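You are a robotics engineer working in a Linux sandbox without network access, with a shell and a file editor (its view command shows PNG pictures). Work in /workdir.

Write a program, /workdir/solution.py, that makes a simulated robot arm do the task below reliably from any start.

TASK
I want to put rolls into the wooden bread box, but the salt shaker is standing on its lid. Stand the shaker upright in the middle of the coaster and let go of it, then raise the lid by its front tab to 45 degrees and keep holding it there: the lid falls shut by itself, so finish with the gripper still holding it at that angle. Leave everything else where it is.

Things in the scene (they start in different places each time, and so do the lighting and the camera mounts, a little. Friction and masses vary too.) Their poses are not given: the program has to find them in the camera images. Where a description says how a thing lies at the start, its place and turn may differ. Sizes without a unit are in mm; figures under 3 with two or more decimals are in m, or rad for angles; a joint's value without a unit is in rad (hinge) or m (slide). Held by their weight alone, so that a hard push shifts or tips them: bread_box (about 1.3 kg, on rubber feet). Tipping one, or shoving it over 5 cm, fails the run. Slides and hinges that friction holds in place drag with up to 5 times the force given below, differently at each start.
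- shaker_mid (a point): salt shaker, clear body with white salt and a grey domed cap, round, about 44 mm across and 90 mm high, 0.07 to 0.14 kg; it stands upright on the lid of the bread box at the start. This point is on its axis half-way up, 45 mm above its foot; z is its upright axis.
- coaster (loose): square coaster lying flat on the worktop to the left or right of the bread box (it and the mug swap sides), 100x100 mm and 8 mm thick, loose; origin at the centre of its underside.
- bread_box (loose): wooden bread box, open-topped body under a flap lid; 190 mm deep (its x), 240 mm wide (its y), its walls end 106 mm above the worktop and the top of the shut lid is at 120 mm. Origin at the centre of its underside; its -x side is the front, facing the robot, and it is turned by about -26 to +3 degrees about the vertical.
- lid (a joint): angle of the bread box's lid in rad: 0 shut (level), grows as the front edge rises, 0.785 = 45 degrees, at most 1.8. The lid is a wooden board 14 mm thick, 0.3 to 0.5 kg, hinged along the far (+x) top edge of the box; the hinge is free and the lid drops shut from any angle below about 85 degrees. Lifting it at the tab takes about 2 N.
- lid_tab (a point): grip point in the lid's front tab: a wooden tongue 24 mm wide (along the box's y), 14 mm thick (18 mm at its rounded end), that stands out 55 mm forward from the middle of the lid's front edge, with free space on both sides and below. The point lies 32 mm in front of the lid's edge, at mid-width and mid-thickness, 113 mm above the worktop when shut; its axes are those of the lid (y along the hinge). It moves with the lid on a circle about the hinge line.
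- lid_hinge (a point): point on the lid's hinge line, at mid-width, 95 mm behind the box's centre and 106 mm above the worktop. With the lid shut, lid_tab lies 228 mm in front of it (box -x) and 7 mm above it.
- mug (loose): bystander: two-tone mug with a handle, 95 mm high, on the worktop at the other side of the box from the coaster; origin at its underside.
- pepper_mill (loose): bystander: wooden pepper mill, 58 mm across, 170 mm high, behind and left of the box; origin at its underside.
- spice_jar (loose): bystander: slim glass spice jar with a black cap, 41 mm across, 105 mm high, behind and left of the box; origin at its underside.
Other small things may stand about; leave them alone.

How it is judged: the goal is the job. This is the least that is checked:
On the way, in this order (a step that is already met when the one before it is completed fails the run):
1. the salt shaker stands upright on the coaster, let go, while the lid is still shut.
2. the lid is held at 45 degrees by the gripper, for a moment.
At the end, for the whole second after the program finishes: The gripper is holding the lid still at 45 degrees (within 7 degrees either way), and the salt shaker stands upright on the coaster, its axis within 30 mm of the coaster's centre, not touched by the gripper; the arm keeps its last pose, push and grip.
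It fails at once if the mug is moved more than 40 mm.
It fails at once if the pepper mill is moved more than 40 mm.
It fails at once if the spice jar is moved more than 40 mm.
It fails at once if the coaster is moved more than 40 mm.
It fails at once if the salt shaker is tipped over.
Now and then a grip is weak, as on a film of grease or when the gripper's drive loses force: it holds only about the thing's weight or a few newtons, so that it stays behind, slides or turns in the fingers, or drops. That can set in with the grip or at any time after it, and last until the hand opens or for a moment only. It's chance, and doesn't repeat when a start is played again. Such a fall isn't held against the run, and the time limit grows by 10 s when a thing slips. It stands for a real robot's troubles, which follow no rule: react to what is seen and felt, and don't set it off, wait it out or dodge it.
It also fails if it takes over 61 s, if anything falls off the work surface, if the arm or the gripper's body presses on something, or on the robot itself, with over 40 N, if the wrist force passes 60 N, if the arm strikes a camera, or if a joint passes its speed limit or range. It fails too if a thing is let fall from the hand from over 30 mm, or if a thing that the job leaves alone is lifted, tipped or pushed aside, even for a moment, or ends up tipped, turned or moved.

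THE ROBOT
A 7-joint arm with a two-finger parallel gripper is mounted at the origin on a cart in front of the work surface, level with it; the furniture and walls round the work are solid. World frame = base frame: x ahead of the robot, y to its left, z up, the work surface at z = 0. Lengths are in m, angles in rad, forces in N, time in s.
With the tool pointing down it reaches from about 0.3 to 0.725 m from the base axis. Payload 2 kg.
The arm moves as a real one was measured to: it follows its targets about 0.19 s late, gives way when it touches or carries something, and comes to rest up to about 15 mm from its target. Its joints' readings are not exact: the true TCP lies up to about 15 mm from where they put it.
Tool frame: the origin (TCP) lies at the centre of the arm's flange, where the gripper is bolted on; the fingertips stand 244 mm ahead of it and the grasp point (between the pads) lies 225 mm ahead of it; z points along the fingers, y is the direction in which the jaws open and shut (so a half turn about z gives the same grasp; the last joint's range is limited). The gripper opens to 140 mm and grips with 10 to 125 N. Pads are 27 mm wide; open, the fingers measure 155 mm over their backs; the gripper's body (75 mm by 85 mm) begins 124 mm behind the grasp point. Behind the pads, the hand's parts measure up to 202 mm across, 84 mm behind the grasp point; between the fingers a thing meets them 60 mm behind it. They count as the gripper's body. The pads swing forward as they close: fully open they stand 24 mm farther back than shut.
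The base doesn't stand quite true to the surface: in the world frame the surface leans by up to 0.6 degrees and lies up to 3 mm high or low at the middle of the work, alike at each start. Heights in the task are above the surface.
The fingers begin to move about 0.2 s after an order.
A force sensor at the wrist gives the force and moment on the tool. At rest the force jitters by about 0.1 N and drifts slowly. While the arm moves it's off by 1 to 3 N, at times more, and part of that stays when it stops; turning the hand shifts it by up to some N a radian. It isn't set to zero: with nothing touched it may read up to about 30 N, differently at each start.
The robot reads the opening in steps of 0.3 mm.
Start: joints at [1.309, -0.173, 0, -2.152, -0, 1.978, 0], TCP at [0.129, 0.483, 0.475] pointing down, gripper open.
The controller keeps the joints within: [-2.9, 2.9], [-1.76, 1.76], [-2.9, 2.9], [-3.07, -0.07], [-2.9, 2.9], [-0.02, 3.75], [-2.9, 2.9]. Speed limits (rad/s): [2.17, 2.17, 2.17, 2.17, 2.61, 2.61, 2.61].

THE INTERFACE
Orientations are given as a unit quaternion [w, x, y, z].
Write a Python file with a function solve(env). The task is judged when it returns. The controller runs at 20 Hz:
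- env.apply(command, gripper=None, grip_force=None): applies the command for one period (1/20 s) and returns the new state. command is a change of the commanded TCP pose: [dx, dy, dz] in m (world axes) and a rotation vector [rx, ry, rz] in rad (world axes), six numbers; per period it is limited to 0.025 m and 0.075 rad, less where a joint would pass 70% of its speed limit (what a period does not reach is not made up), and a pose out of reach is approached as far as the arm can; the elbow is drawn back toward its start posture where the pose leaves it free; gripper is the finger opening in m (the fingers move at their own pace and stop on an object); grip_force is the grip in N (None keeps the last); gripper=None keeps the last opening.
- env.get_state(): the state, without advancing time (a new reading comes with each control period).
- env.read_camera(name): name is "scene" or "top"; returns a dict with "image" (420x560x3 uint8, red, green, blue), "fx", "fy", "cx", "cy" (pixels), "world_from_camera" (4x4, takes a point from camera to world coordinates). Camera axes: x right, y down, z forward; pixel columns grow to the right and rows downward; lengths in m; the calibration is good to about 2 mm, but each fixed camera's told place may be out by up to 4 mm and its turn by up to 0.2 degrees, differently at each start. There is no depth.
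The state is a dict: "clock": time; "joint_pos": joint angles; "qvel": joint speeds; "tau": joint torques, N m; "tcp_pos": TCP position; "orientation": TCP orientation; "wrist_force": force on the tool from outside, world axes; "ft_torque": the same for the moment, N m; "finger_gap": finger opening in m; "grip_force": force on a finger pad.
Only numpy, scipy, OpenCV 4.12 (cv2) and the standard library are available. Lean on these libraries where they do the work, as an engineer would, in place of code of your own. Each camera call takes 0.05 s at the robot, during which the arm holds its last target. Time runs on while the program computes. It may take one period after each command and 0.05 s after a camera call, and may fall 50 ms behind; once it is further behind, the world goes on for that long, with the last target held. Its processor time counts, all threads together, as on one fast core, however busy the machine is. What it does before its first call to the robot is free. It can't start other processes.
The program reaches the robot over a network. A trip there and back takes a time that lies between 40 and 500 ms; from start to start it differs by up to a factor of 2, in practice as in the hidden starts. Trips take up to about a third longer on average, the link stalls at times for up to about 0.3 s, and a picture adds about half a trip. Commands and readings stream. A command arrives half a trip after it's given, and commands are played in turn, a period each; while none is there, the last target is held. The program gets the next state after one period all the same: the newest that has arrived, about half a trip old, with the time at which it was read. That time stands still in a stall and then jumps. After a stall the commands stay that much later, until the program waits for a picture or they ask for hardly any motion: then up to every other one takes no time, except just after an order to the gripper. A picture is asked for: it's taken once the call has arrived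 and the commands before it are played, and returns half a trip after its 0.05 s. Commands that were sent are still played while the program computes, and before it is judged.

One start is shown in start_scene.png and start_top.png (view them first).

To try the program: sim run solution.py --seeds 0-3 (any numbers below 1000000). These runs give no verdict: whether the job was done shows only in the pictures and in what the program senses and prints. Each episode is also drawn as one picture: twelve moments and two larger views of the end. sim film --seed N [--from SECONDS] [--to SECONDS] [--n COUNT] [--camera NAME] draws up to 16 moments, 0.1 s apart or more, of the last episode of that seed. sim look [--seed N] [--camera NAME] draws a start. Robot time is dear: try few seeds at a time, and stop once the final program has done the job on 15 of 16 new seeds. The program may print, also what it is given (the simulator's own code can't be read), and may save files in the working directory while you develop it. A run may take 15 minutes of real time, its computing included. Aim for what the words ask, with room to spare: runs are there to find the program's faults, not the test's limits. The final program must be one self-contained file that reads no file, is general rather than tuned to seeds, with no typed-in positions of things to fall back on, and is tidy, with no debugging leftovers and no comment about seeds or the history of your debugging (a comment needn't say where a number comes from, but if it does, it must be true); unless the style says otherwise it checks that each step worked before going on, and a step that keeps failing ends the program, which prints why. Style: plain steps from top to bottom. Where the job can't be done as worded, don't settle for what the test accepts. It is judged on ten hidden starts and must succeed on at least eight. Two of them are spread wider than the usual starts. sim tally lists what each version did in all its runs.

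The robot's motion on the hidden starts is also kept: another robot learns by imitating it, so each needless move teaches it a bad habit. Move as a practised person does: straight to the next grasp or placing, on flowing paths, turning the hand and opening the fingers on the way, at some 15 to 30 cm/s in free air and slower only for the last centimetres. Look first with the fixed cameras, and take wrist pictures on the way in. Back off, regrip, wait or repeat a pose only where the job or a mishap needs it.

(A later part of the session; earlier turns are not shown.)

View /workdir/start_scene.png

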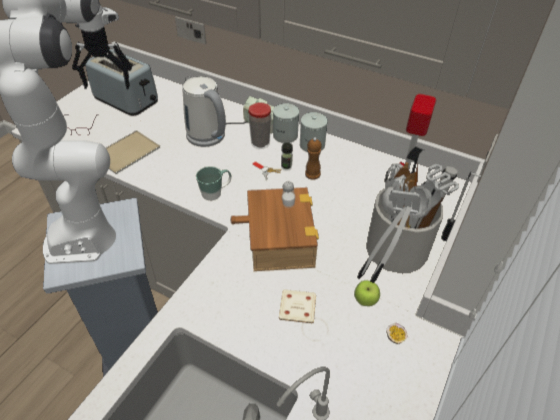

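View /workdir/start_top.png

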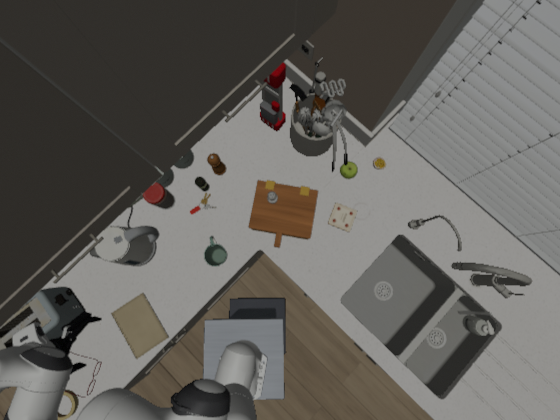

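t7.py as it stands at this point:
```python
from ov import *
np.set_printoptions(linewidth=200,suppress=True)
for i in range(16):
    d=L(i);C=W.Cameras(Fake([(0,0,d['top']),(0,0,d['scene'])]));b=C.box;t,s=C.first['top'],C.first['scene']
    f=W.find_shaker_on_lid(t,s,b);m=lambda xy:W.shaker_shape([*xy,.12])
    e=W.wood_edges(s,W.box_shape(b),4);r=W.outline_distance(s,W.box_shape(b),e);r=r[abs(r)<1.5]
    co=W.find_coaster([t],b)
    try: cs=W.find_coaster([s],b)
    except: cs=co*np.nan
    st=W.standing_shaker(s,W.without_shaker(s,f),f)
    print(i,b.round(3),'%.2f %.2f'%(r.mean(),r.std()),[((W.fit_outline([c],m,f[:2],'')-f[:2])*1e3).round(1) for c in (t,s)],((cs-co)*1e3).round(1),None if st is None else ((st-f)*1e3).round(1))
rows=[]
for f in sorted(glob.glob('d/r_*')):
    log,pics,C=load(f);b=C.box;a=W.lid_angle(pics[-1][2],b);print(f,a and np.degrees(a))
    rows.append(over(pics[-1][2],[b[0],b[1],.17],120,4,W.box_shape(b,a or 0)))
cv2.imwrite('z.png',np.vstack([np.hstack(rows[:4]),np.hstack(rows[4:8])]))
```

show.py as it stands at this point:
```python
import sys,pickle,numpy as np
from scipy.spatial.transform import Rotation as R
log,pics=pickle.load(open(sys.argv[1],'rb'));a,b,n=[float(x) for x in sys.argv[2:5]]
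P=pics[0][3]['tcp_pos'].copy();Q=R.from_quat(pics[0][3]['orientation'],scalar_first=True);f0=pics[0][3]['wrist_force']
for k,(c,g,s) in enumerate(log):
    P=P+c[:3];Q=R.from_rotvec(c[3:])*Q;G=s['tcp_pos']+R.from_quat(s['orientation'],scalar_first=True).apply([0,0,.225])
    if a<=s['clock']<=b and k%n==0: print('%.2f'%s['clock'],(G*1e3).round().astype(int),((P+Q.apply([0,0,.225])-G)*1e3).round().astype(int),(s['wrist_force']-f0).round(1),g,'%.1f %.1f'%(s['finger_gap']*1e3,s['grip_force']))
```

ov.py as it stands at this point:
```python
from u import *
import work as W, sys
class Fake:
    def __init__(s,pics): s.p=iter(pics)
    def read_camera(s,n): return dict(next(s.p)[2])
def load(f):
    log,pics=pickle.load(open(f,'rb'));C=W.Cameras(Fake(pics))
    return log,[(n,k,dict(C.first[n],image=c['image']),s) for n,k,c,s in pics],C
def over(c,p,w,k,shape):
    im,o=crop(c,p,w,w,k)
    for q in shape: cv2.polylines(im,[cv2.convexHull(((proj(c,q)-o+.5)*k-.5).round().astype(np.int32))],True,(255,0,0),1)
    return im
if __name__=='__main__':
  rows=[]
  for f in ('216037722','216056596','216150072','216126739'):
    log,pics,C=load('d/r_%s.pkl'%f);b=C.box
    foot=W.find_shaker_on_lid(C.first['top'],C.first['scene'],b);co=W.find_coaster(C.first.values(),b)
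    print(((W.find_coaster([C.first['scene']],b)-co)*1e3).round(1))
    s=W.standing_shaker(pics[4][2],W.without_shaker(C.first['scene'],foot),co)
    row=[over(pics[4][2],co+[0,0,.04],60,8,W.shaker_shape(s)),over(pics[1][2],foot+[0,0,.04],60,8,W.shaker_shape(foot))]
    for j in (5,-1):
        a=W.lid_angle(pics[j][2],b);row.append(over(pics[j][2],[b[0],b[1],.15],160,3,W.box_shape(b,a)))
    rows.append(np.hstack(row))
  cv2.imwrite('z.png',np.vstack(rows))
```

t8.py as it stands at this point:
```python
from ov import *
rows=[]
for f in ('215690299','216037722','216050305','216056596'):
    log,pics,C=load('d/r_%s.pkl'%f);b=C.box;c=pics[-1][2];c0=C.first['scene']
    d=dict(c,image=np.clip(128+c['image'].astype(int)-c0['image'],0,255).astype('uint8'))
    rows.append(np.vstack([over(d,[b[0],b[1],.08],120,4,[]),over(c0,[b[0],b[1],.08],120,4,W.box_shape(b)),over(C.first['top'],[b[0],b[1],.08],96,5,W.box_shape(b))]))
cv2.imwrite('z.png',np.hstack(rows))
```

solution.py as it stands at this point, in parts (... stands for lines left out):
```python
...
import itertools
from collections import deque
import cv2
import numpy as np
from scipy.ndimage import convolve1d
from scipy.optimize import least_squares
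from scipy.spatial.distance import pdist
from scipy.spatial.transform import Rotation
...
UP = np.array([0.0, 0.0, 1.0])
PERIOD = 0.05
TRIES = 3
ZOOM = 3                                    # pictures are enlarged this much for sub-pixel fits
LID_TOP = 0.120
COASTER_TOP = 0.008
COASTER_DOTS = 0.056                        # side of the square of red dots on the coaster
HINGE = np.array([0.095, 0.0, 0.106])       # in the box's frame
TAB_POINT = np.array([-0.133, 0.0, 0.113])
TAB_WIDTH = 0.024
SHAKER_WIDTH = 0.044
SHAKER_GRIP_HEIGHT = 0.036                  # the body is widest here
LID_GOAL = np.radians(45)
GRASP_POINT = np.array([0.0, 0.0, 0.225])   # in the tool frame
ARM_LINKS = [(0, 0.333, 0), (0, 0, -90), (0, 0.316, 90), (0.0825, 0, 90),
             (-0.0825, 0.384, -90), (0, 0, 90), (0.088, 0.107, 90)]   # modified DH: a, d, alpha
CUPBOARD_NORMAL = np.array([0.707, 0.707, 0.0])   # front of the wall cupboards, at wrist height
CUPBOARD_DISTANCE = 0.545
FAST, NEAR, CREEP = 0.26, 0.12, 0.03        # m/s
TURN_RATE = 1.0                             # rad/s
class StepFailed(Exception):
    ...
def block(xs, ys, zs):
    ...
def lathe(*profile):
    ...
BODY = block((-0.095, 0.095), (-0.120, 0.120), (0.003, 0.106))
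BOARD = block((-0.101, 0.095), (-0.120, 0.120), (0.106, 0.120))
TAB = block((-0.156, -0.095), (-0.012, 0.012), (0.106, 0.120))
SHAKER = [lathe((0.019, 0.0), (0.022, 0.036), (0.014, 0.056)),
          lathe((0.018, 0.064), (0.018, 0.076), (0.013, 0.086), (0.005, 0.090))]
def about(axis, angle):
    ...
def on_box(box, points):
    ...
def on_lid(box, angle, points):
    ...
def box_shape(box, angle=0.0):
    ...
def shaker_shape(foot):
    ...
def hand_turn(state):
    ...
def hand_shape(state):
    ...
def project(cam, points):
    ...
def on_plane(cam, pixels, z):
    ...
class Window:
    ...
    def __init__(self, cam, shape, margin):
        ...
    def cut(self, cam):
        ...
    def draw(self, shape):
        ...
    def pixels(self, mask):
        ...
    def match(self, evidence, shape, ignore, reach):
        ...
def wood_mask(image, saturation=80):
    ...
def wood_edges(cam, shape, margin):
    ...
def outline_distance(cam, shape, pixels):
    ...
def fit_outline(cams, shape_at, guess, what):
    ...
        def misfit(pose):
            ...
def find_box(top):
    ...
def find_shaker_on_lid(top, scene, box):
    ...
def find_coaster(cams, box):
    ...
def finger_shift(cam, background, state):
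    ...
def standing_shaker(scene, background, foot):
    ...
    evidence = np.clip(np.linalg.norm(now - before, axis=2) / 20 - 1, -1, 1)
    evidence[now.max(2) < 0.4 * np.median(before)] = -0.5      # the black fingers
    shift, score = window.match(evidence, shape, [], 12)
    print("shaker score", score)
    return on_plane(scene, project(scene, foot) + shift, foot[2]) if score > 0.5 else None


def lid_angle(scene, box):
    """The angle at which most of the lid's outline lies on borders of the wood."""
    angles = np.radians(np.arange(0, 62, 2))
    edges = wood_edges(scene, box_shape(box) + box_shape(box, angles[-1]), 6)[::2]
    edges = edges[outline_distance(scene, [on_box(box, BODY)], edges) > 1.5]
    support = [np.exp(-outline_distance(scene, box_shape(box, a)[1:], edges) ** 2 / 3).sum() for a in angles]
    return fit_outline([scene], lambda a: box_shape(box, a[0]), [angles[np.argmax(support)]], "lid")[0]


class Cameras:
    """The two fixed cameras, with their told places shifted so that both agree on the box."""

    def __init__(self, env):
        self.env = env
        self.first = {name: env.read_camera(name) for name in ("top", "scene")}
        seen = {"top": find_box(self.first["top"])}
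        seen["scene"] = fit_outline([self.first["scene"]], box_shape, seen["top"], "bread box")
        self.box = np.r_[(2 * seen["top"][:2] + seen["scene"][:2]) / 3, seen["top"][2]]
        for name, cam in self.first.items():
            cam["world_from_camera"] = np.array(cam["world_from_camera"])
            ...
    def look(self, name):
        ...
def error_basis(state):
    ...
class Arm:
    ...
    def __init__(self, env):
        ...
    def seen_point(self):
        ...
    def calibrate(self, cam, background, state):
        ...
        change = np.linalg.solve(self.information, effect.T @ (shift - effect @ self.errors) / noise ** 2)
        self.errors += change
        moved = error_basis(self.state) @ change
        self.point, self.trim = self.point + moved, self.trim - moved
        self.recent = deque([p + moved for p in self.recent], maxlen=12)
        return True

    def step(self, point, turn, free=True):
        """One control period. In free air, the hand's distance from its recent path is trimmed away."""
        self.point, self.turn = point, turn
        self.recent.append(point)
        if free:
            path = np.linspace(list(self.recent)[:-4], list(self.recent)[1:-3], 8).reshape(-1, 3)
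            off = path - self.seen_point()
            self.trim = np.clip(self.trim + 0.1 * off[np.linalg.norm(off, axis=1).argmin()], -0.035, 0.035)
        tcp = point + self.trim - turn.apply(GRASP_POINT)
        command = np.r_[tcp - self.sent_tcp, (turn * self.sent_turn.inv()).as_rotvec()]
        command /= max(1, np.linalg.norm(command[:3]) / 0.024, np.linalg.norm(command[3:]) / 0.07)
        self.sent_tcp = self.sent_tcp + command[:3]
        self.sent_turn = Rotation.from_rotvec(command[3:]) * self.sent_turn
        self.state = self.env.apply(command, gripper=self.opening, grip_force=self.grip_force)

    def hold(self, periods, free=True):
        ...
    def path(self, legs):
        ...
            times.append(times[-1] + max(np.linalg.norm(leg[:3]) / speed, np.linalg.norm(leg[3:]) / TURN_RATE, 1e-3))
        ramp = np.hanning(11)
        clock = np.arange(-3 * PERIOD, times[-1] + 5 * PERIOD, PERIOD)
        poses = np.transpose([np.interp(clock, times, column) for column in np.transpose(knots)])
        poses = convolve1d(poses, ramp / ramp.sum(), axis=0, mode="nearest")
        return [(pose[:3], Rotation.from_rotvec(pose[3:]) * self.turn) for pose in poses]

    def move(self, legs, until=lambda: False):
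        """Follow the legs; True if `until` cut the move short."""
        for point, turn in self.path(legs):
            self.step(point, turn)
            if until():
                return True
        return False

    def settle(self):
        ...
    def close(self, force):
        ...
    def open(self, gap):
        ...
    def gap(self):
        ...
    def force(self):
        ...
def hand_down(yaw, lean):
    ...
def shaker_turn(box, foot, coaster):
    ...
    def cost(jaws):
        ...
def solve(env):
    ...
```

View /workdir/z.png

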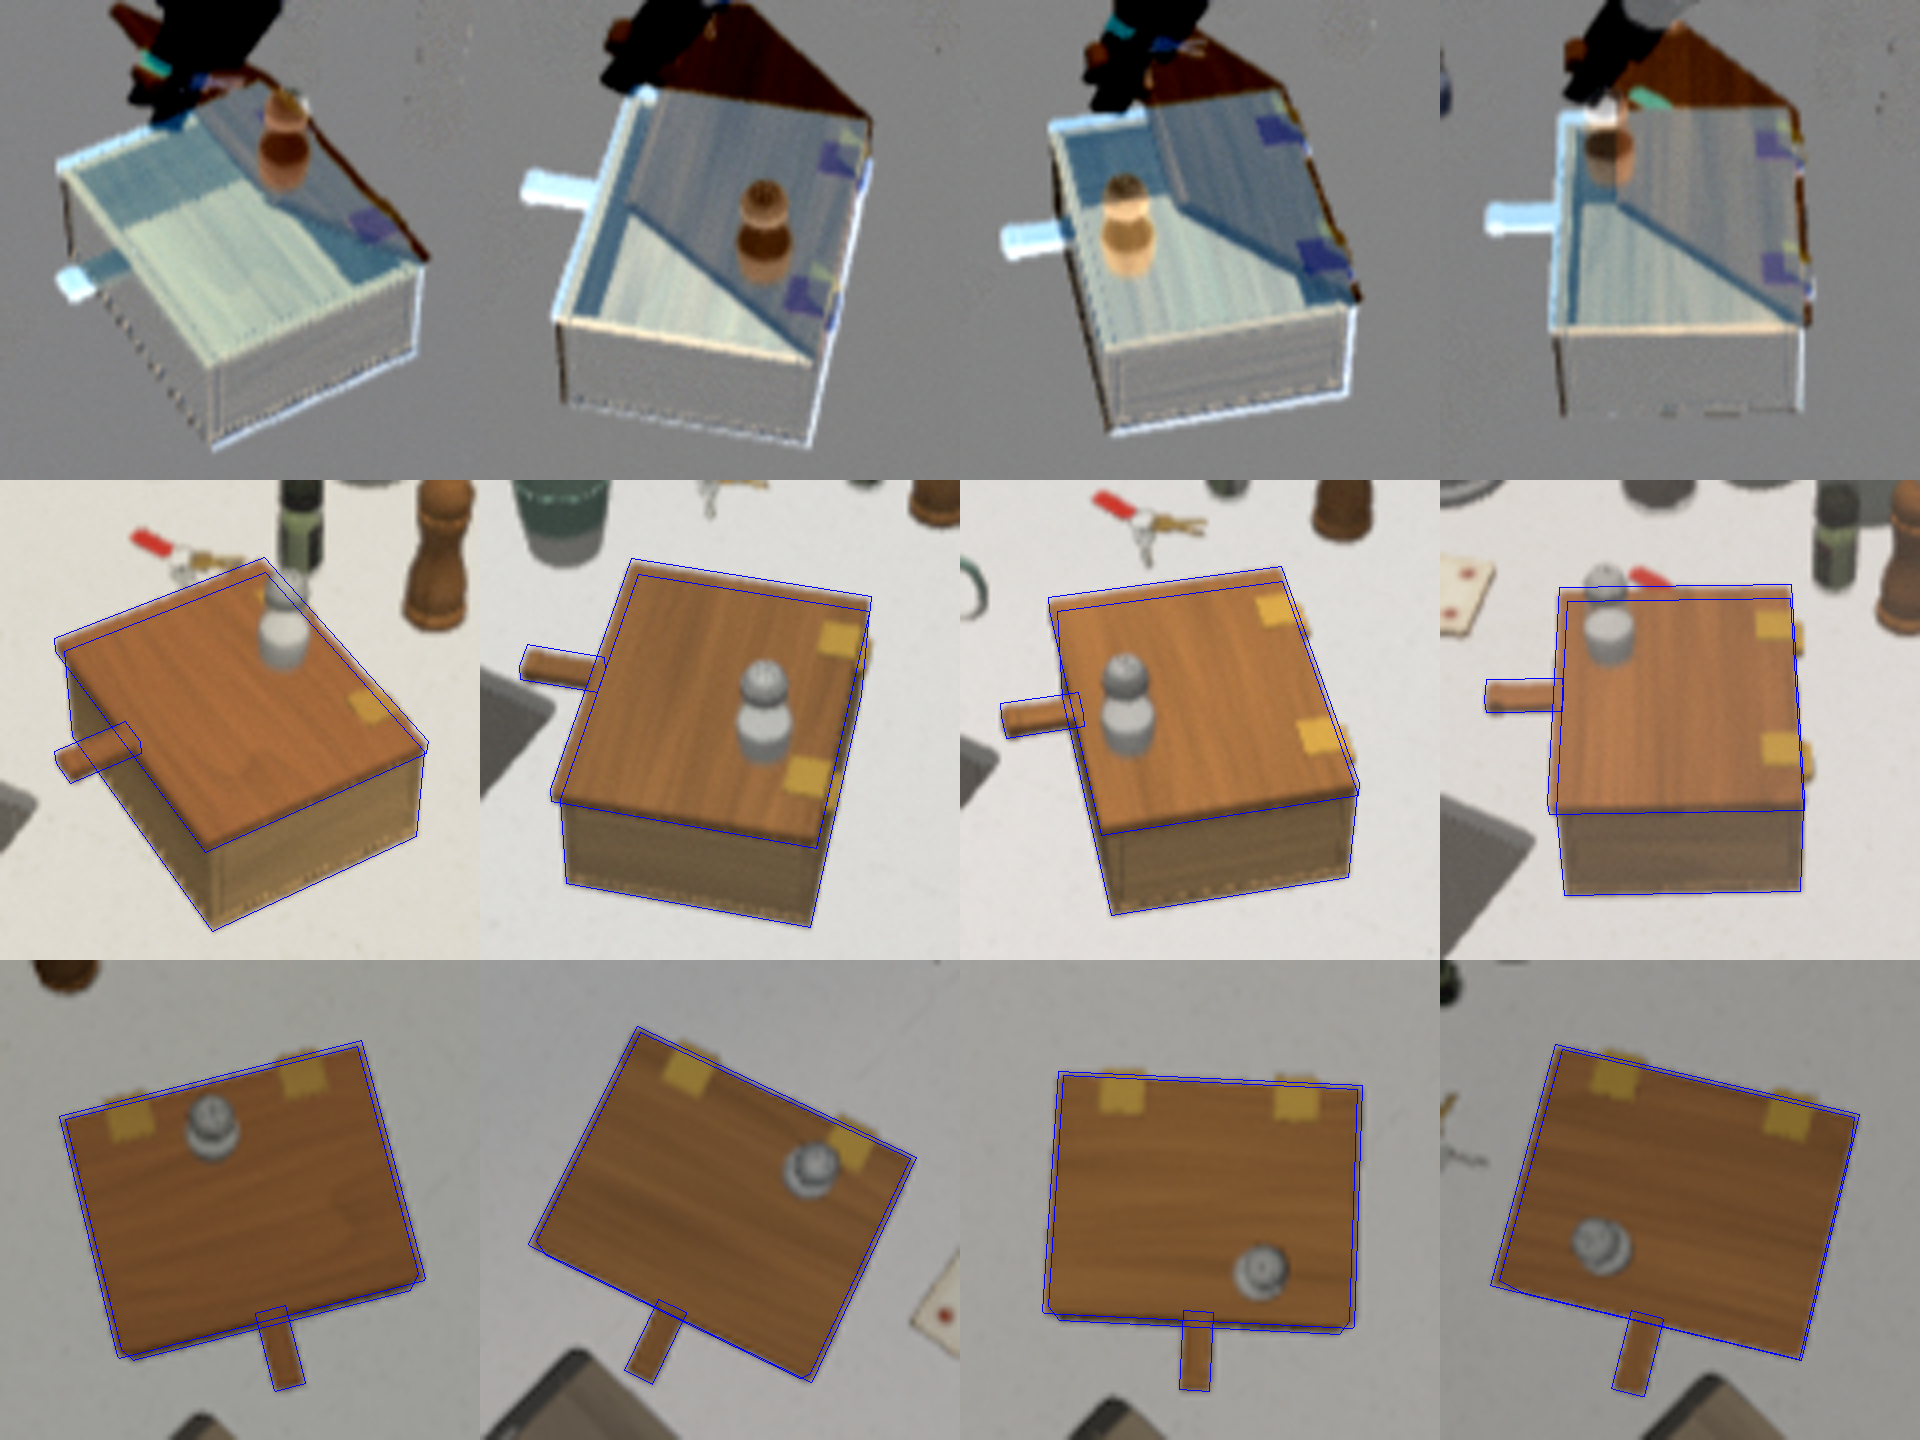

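```bash
cd /workdir; python3 - <<'E'
s=open('work.py').read()
def rep(a,b):
    global s
    assert s.count(a)==1,a
    s=s.replace(a,b)
a=s.index('def lid_angle');b=s.index('class Cameras')
s=s[:a]+'''def lid_angle(scene, box):
    """The angle of the held lid, searched for near the goal."""
    angles = LID_GOAL + np.radians(np.arange(-12, 7))
    edges = wood_edges(scene, box_shape(box, angles[0])[1:] + box_shape(box, angles[-1])[1:], 4)
    edges = edges[outline_distance(scene, [on_box(box, BODY)], edges) > 3]
    brightness = cv2.erode(scene["image"].max(2), np.ones((3, 3)))[tuple(edges.round().astype(int).T[::-1])]
    edges = edges[brightness > 85]          # not where the black hand hides the lid
    support = [np.exp(-outline_distance(scene, box_shape(box, a)[1:], edges) ** 2).sum() for a in angles]
    guess = np.r_[box, angles[np.argmax(support)]]
    fit = fit_outline([scene], lambda pose: box_shape(pose[:3], pose[3]), guess, "open lid")
    print("DBG moved", ((fit - guess) * 1e3).round(1))
    return fit[3]


'''+s[b:]
rep('''    def step(self, point, turn, free=True):
        """One control period. In free air, the hand's distance from its recent path is trimmed away."""
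''','''    def off_path(self):
        """From the hand to the nearest point of the path that it should have reached by now."""
        recent = np.array(self.recent)
        off = np.linspace(recent[:-4], recent[1:-3], 8).reshape(-1, 3) - self.seen_point()
        return off[np.linalg.norm(off, axis=1).argmin()]

    def step(self, point, turn, free=True):
        """One control period. In free air, the hand's distance from its path is trimmed away."""
''')
rep('''            path = np.linspace(list(self.recent)[:-4], list(self.recent)[1:-3], 8).reshape(-1, 3)
            off = path - self.seen_point()
            self.trim = np.clip(self.trim + 0.1 * off[np.linalg.norm(off, axis=1).argmin()], -0.035, 0.035)
''','''            self.trim = np.clip(self.trim + 0.1 * self.off_path(), -0.035, 0.035)
''')
rep('until=lambda: False, free=True):','until=lambda: False):')
rep('''            self.step(point, turn, free)
            if until''','''            self.step(point, turn)
            if until''')
rep('self.point) < 0.005','self.point) < 0.007')
rep('''    if arm.point[2] > grip[2] + 0.06:
        legs = [(grip + 0.08 * back, turn, NEAR), (grip + 0.02 * back, turn, 0.18)] + legs
''','''    if np.linalg.norm(np.cross(arm.point - grip, back)) > 0.02:     # not in line with it: come in from above
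        above = grip + HOVER * back
        height = max(above[2], arm.point[2]) + 0.01
        legs = [(np.r_[arm.point[:2], height], turn, NEAR), (np.r_[above[:2], height], turn, FAST),
                (grip + 0.02 * back, turn, NEAR)] + legs
    elif arm.point[2] > grip[2] + 0.08:
        legs = [(grip + 0.08 * back, turn, NEAR), (grip + 0.02 * back, turn, 0.18)] + legs
''')
rep('arm.turn, 0.15), (np.r_[coaster','arm.turn, NEAR), (np.r_[coaster')
rep('< 0.016','< 0.018')
a=s.index('def lid_arc');b=s.index('def solve')
s=s[:a]+'''def swing_lid(arm, box, tilt, unloaded, start, end):
    """Swing the gripped tab about the hinge, the hand turning with the lid; False if the tab is lost."""
    hinge, axis = on_box(box, HINGE), about("z", box[2]).apply([0, 1, 0])
    lean = min(LID_GOAL - tilt, greatest_lean(on_lid(box, LID_GOAL, TAB_POINT), box[2]) + 0.1)
    poses = arm.path([(hinge + Rotation.from_rotvec((a - start) * axis).apply(arm.point - hinge),
                       hand_down(box[2], (lean + tilt) * a / LID_GOAL - tilt), NEAR)
                      for a in np.linspace(start, end, 10)[1:]])
    for point, turn in poses + poses[-1:] * 7:
        along = np.cross(axis, arm.seen_point() - hinge)
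        along /= np.linalg.norm(along)
        push = arm.force - unloaded
        # Keep to the path along the arc, and give way across it so as not to drag the box.
        arm.trim = arm.trim + 0.1 * along * (along @ arm.off_path()) + 0.0002 * (push - along * (along @ push))
        arm.step(point, turn, free=False)
        if arm.gap < TAB_GAP - 0.006:
            return False
    return True


def raise_lid(arm, cameras):
    """Take the lid by its tab, raise it to the goal and keep holding it."""
    box = cameras.box
    legs = [(arm.point - 0.135 * arm.turn.apply(UP), arm.turn, 0.2)]
    for _ in range(TRIES):
        tab = on_box(box, TAB_POINT)
        tilt = np.clip((np.hypot(*tab[:2]) - 0.335) / 0.33, 0.1, 0.5)   # toward the base, as far as the elbow folds
        turn = hand_down(box[2], -tilt)
        back = -turn.apply(UP)
        arrived = arm.reach(legs + [(tab + 0.07 * back, turn, FAST), (tab - 0.004 * back, turn, NEAR)])
        unloaded = arm.force
        if arrived and abs(arm.close() - TAB_GAP) < 0.004 and swing_lid(arm, box, tilt, unloaded, 0, LID_GOAL):
            angle = lid_angle(cameras.look("scene"), box)
            print("DBG lid", np.degrees(angle), (arm.seen_point() - arm.point).round(4), tilt)
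            arm.hold(1, free=False)
            if arm.gap > TAB_GAP - 0.006:
                if abs(angle - LID_GOAL) < np.radians(3.5):
                    print(f"Done: the lid is held at {np.degrees(angle):.0f} degrees.")
                    return
                swing_lid(arm, box, tilt, unloaded, LID_GOAL, max(LID_GOAL - angle, 0) + 0.02)
        print("The tab is not held firmly; taking it again.")
        arm.open(OPENING)
        arm.move([(tab + 0.07 * back, turn, FAST)])
        arm.hold(2)
        scene = cameras.look("scene")
        box = fit_outline([scene], box_shape, box, "bread box")
        arm.calibrate(scene, cameras.first["scene"], arm.env.get_state())
        legs = []
    raise StepFailed("the lid's tab could not be held")


'''+s[b:]
rep('SHAKER_OPENING, TAB_OPENING = 0.08, 0.06','OPENING = 0.075')
s=s.replace('SHAKER_OPENING','OPENING')
open('work.py','w').write(s)
E
python3 t7.py | tail -16; cat work.py harness.py > dev.py; sim run dev.py --seeds 8-15
```

```text
DBG moved [  1.    3.1  -9.  -18.8]
d/r_215687075.pkl 44.92327175358437
DBG moved [-1.6  4.9 -1.5 -2.9]
d/r_215690299.pkl 44.83615089589791
DBG moved [-3.7  3.7 16.3 46.7]
d/r_216037722.pkl 44.676361021441785
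DBG moved [-3.   6.2  9.8 12.8]
d/r_216050305.pkl 44.735833718025184
DBG moved [-4.4  5.1 -8.3 51.9]
d/r_216051801.pkl 45.97452733974006
DBG moved [-2.7  0.7  3.7 18.9]
d/r_216056596.pkl 45.08506116295652
DBG moved [  3.    2.9 -21.7 -34.5]
d/r_216126739.pkl 44.025233140019076
DBG moved [ -0.1   7.   10.  -11.1]
d/r_216150072.pkl 45.36153683411368
seed 8: ran (18.46 s)
  peaks (forces smoothed over 0.04 s; joint_speed as a share of its limit): {'wrist_N': 7.87, 'joint_speed': 0.58}
  printed:
    DBG [ 0.597 -0.068 -0.173] [ 0.581 -0.14   0.12 ] [ 0.483 -0.533  0.008] [ 0. -0. -1.]
    DBG [True, False, True] [-0.0029  0.0032 -0.0022]
    DBG 9.3833 0.0395 [0.0022 0.0016 0.0372]
    DBG off [ 0.0066 -0.0031  0.    ]
    DBG moved [-3.2  1.6  1.1 11.7]
    DBG lid 44.66820692278268 [-0.0052 -0.0042 -0.0001] 0.4020175032495304
    Done: the lid is held at 45 degrees.
    d/r_216477938.pkl
seed 9: ran (17.79 s, 0.05 s of it while the program computed)
  peaks (forces smoothed over 0.04 s; joint_speed as a share of its limit): {'wrist_N': 8.61, 'joint_speed': 0.56}
  printed:
    DBG [ 0.584 -0.146 -0.053] [ 0.605 -0.064  0.12 ] [ 0.392 -0.311  0.008] [ 0. -0. -1.]
    DBG [True, True, True] [-0.0026  0.0058  0.0005]
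    DBG 9.125 0.040132 [-0.0001 -0.0001  0.0334]
    DBG off [-0.0016 -0.0068  0.    ]
    DBG moved [-2.9  4.9  2.8 11.5]
    DBG lid 44.66103383463616 [-0.0069 -0.0039  0.0002] 0.41580555746262576
    Done: the lid is held at 45 degrees.
    d/r_216467314.pkl
seed 10: ran (17.92 s, 0.07 s of it while the program computed)
  peaks (forces smoothed over 0.04 s; joint_speed as a share of its limit): {'wrist_N': 5.83, 'joint_speed': 0.53}
  printed:
    DBG [ 0.536 -0.237 -0.22 ] [ 0.588 -0.178  0.12 ] [0.469 0.11  0.008] [ 0. -0. -1.]
    DBG [True, True, True] [-0.0048  0.0003  0.0095]
    DBG 9.5 0.038868 [0.0003 0.0006 0.035 ]
    DBG off [-0.0053 -0.0074  0.    ]
    DBG moved [ -0.7   6.7  -7.7 -23.5]
    DBG lid 44.65425308420515 [-0.0133 -0.0055  0.0065] 0.3670770482940736
    Done: the lid is held at 45 degrees.
    d/r_216472227.pkl
seed 11: ran (18.44 s, 0.05 s of it while the program computed)
  peaks (forces smoothed over 0.04 s; joint_speed as a share of its limit): {'wrist_N': 7.87, 'joint_speed': 0.5}
  printed:
    DBG [ 0.553 -0.212 -0.861] [ 0.544 -0.242  0.12 ] [0.509 0.072 0.008] [ 0. -0. -1.]
    DBG [True, False, True] [-0.0064  0.0093 -0.0019]
    DBG 9.375 0.0395 [0.     0.0001 0.0383]
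    DBG off [-0.0027 -0.001   0.    ]
    DBG moved [-2.9  0.1 14.7 32.6]
    DBG lid 44.868824075647424 [-0.0021 -0.0025 -0.0005] 0.43723639887309745
    Done: the lid is held at 45 degrees.
    d/r_216468575.pkl
seed 12: ran (18.1 s, 0.05 s of it while the program computed)
  peaks (forces smoothed over 0.04 s; joint_speed as a share of its limit): {'wrist_N': 7.95, 'joint_speed': 0.53}
  printed:
    DBG [ 0.599 -0.136 -0.529] [ 0.626 -0.055  0.12 ] [0.391 0.227 0.008] [ 0.01  0.04 -1.  ]
    DBG [True, True, True] [-0.0067  0.      0.0057]
    DBG 9.425 0.039816 [0.0001 0.0011 0.0347]
    DBG off [-0.0033 -0.0124  0.    ]
    DBG moved [ -0.7   2.7 -12.5   2.8]
    DBG lid 44.162479018849396 [-0.0089 -0.0051  0.0026] 0.4654092382232217
    Done: the lid is held at 44 degrees.
    d/r_216528772.pkl
seed 13: ran (17.64 s)
  peaks (forces smoothed over 0.04 s; joint_speed as a share of its limit): {'wrist_N': 6.43, 'joint_speed': 0.55}
  printed:
    DBG [ 0.574 -0.222 -0.134] [ 0.516 -0.203  0.12 ] [0.514 0.157 0.008] [ 0.03  0.15 -0.99]
    DBG [True, True, True] [0.0031 0.0108 0.001 ]
    DBG 9.275 0.0395 [0.0006 0.0016 0.0401]
    DBG off [0.0019 0.0032 0.    ]
    DBG moved [-2.5  2.5 15.1 31.4]
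    DBG lid 43.800632831100764 [-0.0063 -0.0011  0.0027] 0.4601791292205478
    Done: the lid is held at 44 degrees.
    d/r_216529102.pkl
seed 14: ran (17.71 s, 0.06 s of it while the program computed)
  peaks (forces smoothed over 0.04 s; joint_speed as a share of its limit): {'wrist_N': 7.66, 'joint_speed': 0.5}
  printed:
    DBG [ 0.556 -0.119  0.169] [ 0.582 -0.123  0.12 ] [0.375 0.256 0.008] [ 0.01  0.06 -1.  ]
    DBG [True, True, True] [-0.0048  0.0118 -0.001 ]
    DBG 9.5833 0.0395 [-0.0003  0.0014  0.0378]
    DBG off [0.0007 0.0037 0.    ]
    DBG moved [-1.8  3.2 -1.5 11.5]
    DBG lid 44.66040215227494 [-0.0043 -0.0032  0.0007] 0.34252358118049625
    Done: the lid is held at 45 degrees.
    d/r_216533248.pkl
seed 15: ran (17.99 s)
  peaks (forces smoothed over 0.04 s; joint_speed as a share of its limit): {'wrist_N': 7.4, 'joint_speed': 0.45}
  printed:
    DBG [ 0.543 -0.085 -0.714] [ 0.54 -0.14  0.12] [0.408 0.158 0.008] [ 0. -0. -1.]
    DBG [True, True, True] [-0.004   0.0092 -0.0025]
    DBG 9.175 0.039184 [0.0006 0.0015 0.0379]
    DBG off [0.0015 0.0014 0.    ]
    DBG moved [-1.3 -1.2 18.5 20.1]
    DBG lid 44.14993847823414 [-0.0042 -0.0042 -0.0008] 0.32550204477538075
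    Done: the lid is held at 44 degrees.
    d/r_216540858.pkl
seed 8 drawn, picture: /workdir/pics/film_35_8.png
seed 9 drawn, picture: /workdir/pics/film_35_9.png
seed 10 drawn, picture: /workdir/pics/film_35_10.png
seed 11 drawn, picture: /workdir/pics/film_35_11.png
seed 12 drawn, picture: /workdir/pics/film_35_12.png
seed 13 drawn, picture: /workdir/pics/film_35_13.png
seed 14 drawn, picture: /workdir/pics/film_35_14.png
seed 15 drawn, picture: /workdir/pics/film_35_15.png
8 run
```

```bash
cd /workdir; python3 show.py d/r_216472227.pkl 12 19 2; echo; python3 show.py d/r_216467314.pkl 12 19 2;  cat > t8.py <<'E'
from ov import *
rows=[]
for f in ('216472227','216467314','216528772','216529102'):
    log,pics,C=load('d/r_%s.pkl'%f);b=C.box;c=pics[-1][2];c0=C.first['scene'];co=W.find_coaster(C.first.values(),b)
    d=dict(c,image=np.clip(128+c['image'].astype(int)-c0['image'],0,255).astype('uint8'))
    d2=dict(c,image=np.clip(128+pics[4][2]['image'].astype(int)-c0['image'],0,255).astype('uint8'))
    rows.append(np.vstack([over(d,[b[0],b[1],.08],120,4,[]),over(d2,[b[0],b[1],.08],120,4,[]),over(pics[4][2],co+[0,0,.03],60,8,W.shaker_shape(co))]))
cv2.imwrite('z.png',np.hstack(rows))
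E
python3 t8.py
```

View /workdir/z.png

View /workdir/pics/film_35_13.png

```text
12.07 [415 -77 168] [-16 -39   4] [ 0.2  2.6 -1.3] 0.075 74.9 0.0
12.17 [410 -97 169] [-15 -39   3] [ 1.3 -0.8  1.2] 0.075 74.9 0.0
12.27 [ 405 -116  170] [-14 -39   3] [ 0.8 -1.2  0.3] 0.075 74.9 0.0
12.37 [ 399 -135  170] [-13 -39   2] [1.4 1.6 0.5] 0.075 74.9 0.0
12.47 [ 395 -154  170] [-12 -37   0] [-1.7  0.8 -0.9] 0.075 74.9 0.0
12.57 [ 390 -173  171] [ -7 -28  -6] [-2.  -0.3  0.2] 0.075 74.9 0.0
12.67 [ 386 -190  170] [  1 -16 -15] [ 2.  -0.8 -2. ] 0.075 74.9 0.0
12.77 [ 384 -200  168] [  8  -6 -24] [ 1.5 -0.1  0.4] 0.075 74.9 0.0
12.87 [ 385 -205  163] [ 12  -2 -31] [ 1.6 -0.2  0.1] 0.075 74.9 0.0
12.97 [ 387 -207  154] [ 14   0 -33] [1.5 1.  0.9] 0.075 74.9 0.0
13.07 [ 391 -208  142] [ 15   1 -32] [ 1.5  1.5 -0.3] 0.075 74.9 0.0
13.17 [ 396 -207  130] [ 13   0 -26] [ 0.8  1.3 -0.7] 0.075 74.9 0.0
13.27 [ 400 -205  119] [ 10  -1 -16] [ 2.2  0.8 -1.3] 0.075 74.9 0.0
13.37 [ 402 -204  109] [ 9 -4 -6] [ 0.5  0.9 -0.5] 0.075 74.9 0.0
13.47 [ 403 -203  103] [ 9 -5  0] [ 1.7 -0.3 -0.2] 0.075 74.9 0.0
13.57 [ 405 -204  101] [ 8 -5  3] [ 1.1  0.6 -0.2] 0.075 74.9 0.0
13.67 [ 407 -206  102] [ 7 -4  2] [ 0.9  0.5 -0.2] 0.0 74.9 0.0
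13.77 [ 408 -207  103] [ 6 -3  1] [ 1.   0.4 -0.4] 0.0 74.9 0.0
13.87 [ 410 -208  104] [ 5 -3  0] [ 1.1 -0.1  0.2] 0.0 62.9 0.0
13.97 [ 410 -209  104] [ 4 -2 -1] [-4.5 -5.4  4.2] 0.0 38.2 2.9
14.07 [ 410 -212  105] [ 4  1 -2] [-0.6  1.4  2.1] 0.0 23.1 39.2
14.17 [ 410 -212  105] [ 4  1 -2] [-1.4  1.4  3.2] 0.0 23.1 39.2
14.27 [ 410 -212  105] [ 3  1 -2] [-1.5  1.4  2.8] 0.0 23.1 39.1
14.37 [ 410 -212  105] [2 2 1] [-1.6  1.5  2.9] 0.0 23.1 39.1
14.47 [ 410 -212  105] [2 2 8] [-2.5  0.5  3. ] 0.0 23.1 39.2
14.57 [ 410 -212  106] [ 2  1 19] [ 0.5 -1.4 -2.2] 0.0 23.1 39.1
14.67 [ 410 -212  109] [ 4  0 28] [-2.1 -0.3 -0.9] 0.0 23.1 40.1
14.77 [ 410 -212  117] [ 5  0 32] [-4.7  1.5  0. ] 0.0 23.1 41.4
14.87 [ 410 -213  129] [ 5  0 31] [-2.3  0.5  1.2] 0.0 23.1 41.9
14.97 [ 412 -214  145] [ 5  0 27] [ 2.5 -2.6 -2.1] 0.0 23.1 40.8
15.07 [ 413 -214  159] [ 9 -2 24] [ 2.7 -2.9 -2.8] 0.0 23.1 39.1
15.17 [ 414 -213  170] [14 -5 24] [ 2.8 -2.9 -3.5] 0.0 23.1 39.3
15.27 [ 417 -215  180] [17 -6 24] [ 0.6 -0.8 -4.2] 0.0 23.1 39.4
15.37 [ 421 -216  191] [19 -7 23] [ 1.2 -0.8 -1.5] 0.0 23.1 39.7
15.47 [ 425 -217  202] [21 -7 22] [-0.3  0.4 -0.8] 0.0 23.1 39.8
15.57 [ 430 -219  213] [23 -7 21] [ 1.5 -0.1 -1.7] 0.0 23.1 39.9
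15.67 [ 435 -221  223] [25 -8 20] [-0.4 -0.  -0.6] 0.0 23.1 40.1
15.77 [ 441 -222  233] [26 -8 19] [ 0.2 -1.5  0. ] 0.0 23.1 40.3
15.87 [ 448 -224  242] [24 -8 14] [ 2.4  0.9 -0.3] 0.0 23.1 40.5
15.97 [ 454 -226  251] [20 -7  8] [-0.6  0.8  2. ] 0.0 23.1 40.7
16.07 [ 459 -227  257] [14 -5  3] [-1.2  0.7  4. ] 0.0 23.1 41.0
16.17 [ 463 -228  261] [10 -4  0] [-2.   1.6  4.5] 0.0 23.1 41.2
16.27 [ 465 -229  263] [ 6 -3  0] [-2.5  2.1  4.4] 0.0 23.1 41.2
16.37 [ 466 -229  264] [ 4 -2  0] [-1.7  2.6  2.8] 0.0 23.1 41.1
16.57 [ 466 -229  265] [ 3 -2  1] [-1.2  2.2  1.6] 0.0 23.1 41.0

12.04 [ 420 -166  176] [ 0 22 -3] [-1.6 -2.6 -0. ] 0.075 74.9 0.0
12.14 [ 422 -155  175] [  2  13 -11] [-2.   1.  -0.5] 0.075 74.9 0.0
12.24 [ 424 -147  172] [  6   5 -19] [-1.  -0.9 -0.2] 0.075 74.9 0.0
12.34 [ 425 -144  167] [ 10   1 -24] [-1.5  0.4 -0. ] 0.075 74.9 0.0
12.44 [ 427 -144  160] [ 14   1 -28] [-2.2 -0.4  0.3] 0.075 74.9 0.0
12.54 [ 430 -144  151] [ 15   1 -29] [-1.3 -1.5 -0.2] 0.075 74.9 0.0
12.64 [ 434 -144  141] [ 15   1 -24] [-1.1 -0.3 -0.3] 0.075 74.9 0.0
12.74 [ 437 -143  130] [ 14   0 -15] [-0.9 -1.6 -1.7] 0.075 74.9 0.0
12.84 [ 440 -141  121] [13 -1 -5] [-0.8 -0.8 -1.1] 0.075 74.9 0.0
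12.94 [ 443 -141  116] [11 -2  1] [-1.6 -1.4 -0.6] 0.075 74.9 0.0
13.04 [ 446 -141  114] [10 -3  3] [-1.4 -0.8 -0.9] 0.075 74.9 0.0
13.14 [ 448 -142  115] [ 9 -2  2] [-2.1 -1.2 -0.5] 0.075 74.9 0.0
13.24 [ 451 -142  116] [ 7 -2  0] [-1.6 -2.  -0.1] 0.075 74.9 0.0
13.34 [ 452 -143  117] [ 7 -2 -2] [-1.6 -1.5 -0.4] 0.075 74.9 0.0
13.44 [ 453 -143  117] [ 6 -2 -4] [-1.9 -0.8 -0.4] 0.075 74.9 0.0
13.54 [ 454 -143  116] [ 6 -2 -5] [-1.5 -0.9 -0.1] 0.0 74.9 0.0
13.64 [ 454 -143  115] [ 6 -3 -4] [-1.4 -1.2 -0.3] 0.0 74.9 0.0
13.74 [ 455 -143  113] [ 5 -3 -4] [-1.  -0.8 -1. ] 0.0 62.9 0.0
13.84 [ 455 -143  111] [ 5 -3 -2] [-1.4 -1.1 -0.8] 0.0 37.9 0.0
13.94 [ 455 -145  111] [ 4  0 -2] [-9.2 -0.6  5.3] 0.0 22.8 40.4
14.04 [ 455 -145  111] [ 4  0 -2] [-6.8 -0.1  3.3] 0.0 22.8 40.1
14.14 [ 455 -145  111] [ 2  0 -2] [-7.  -0.4  3.2] 0.0 22.8 40.2
14.24 [ 455 -145  111] [1 0 1] [-5.7 -0.5  2. ] 0.0 22.8 40.1
14.34 [ 455 -145  111] [0 1 9] [-5.4  0.3  1.8] 0.0 22.8 40.0
14.44 [ 455 -145  112] [ 0  1 20] [-1.7 -2.  -1.8] 0.0 22.8 39.7
14.54 [ 455 -145  114] [ 2  0 30] [-3.  -1.9 -1.3] 0.0 22.8 39.9
14.64 [ 455 -145  122] [ 3  0 33] [-4.1 -2.2  0.1] 0.0 22.8 40.2
14.74 [ 456 -146  135] [ 4 -1 32] [-2.3 -2.7 -2.5] 0.0 22.8 40.0
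14.84 [ 458 -146  149] [ 7 -1 29] [ 1.5 -4.2 -3.4] 0.0 22.8 39.6
14.94 [ 458 -146  162] [12 -3 27] [ 2.3 -2.6 -4.8] 0.0 22.8 39.4
15.04 [ 460 -146  173] [18 -4 27] [ 1.8 -1.3 -5.3] 0.0 22.8 39.6
15.14 [ 463 -146  184] [22 -4 26] [ 1.7 -2.4 -3.3] 0.0 22.8 39.6
15.24 [ 467 -147  195] [25 -5 26] [-2.  -1.6 -4.2] 0.0 22.8 39.8
15.34 [ 472 -148  206] [27 -4 24] [-2.2 -1.4 -4.7] 0.0 22.8 39.8
15.44 [ 477 -148  216] [29 -4 23] [-1.5 -1.1 -4.6] 0.0 22.8 39.8
15.54 [ 483 -149  227] [31 -4 22] [-2.6 -0.7 -3. ] 0.0 22.8 39.9
15.64 [ 490 -150  237] [32 -4 20] [-2.1 -1.8 -1.6] 0.0 22.8 40.0
15.74 [ 497 -150  246] [30 -4 16] [-1.7 -1.7 -1.6] 0.0 22.8 40.0
15.84 [ 504 -151  254] [25 -4  9] [-3.  -1.4 -0.2] 0.0 22.8 40.1
15.94 [ 509 -151  261] [20 -4  4] [-4.5 -0.4  2.5] 0.0 22.8 40.5
16.04 [ 513 -152  264] [15 -3  1] [-5.6 -0.   3. ] 0.0 22.8 40.7
16.14 [ 516 -152  266] [10 -2  1] [-4.8  0.8  2.4] 0.0 22.8 40.7
16.24 [ 517 -152  267] [ 8 -2  1] [-5.3  1.1  2. ] 0.0 22.8 40.5
16.45 [ 516 -152  268] [ 8 -1  1] [-4.8  0.8  1.2] 0.0 22.8 40.2
```

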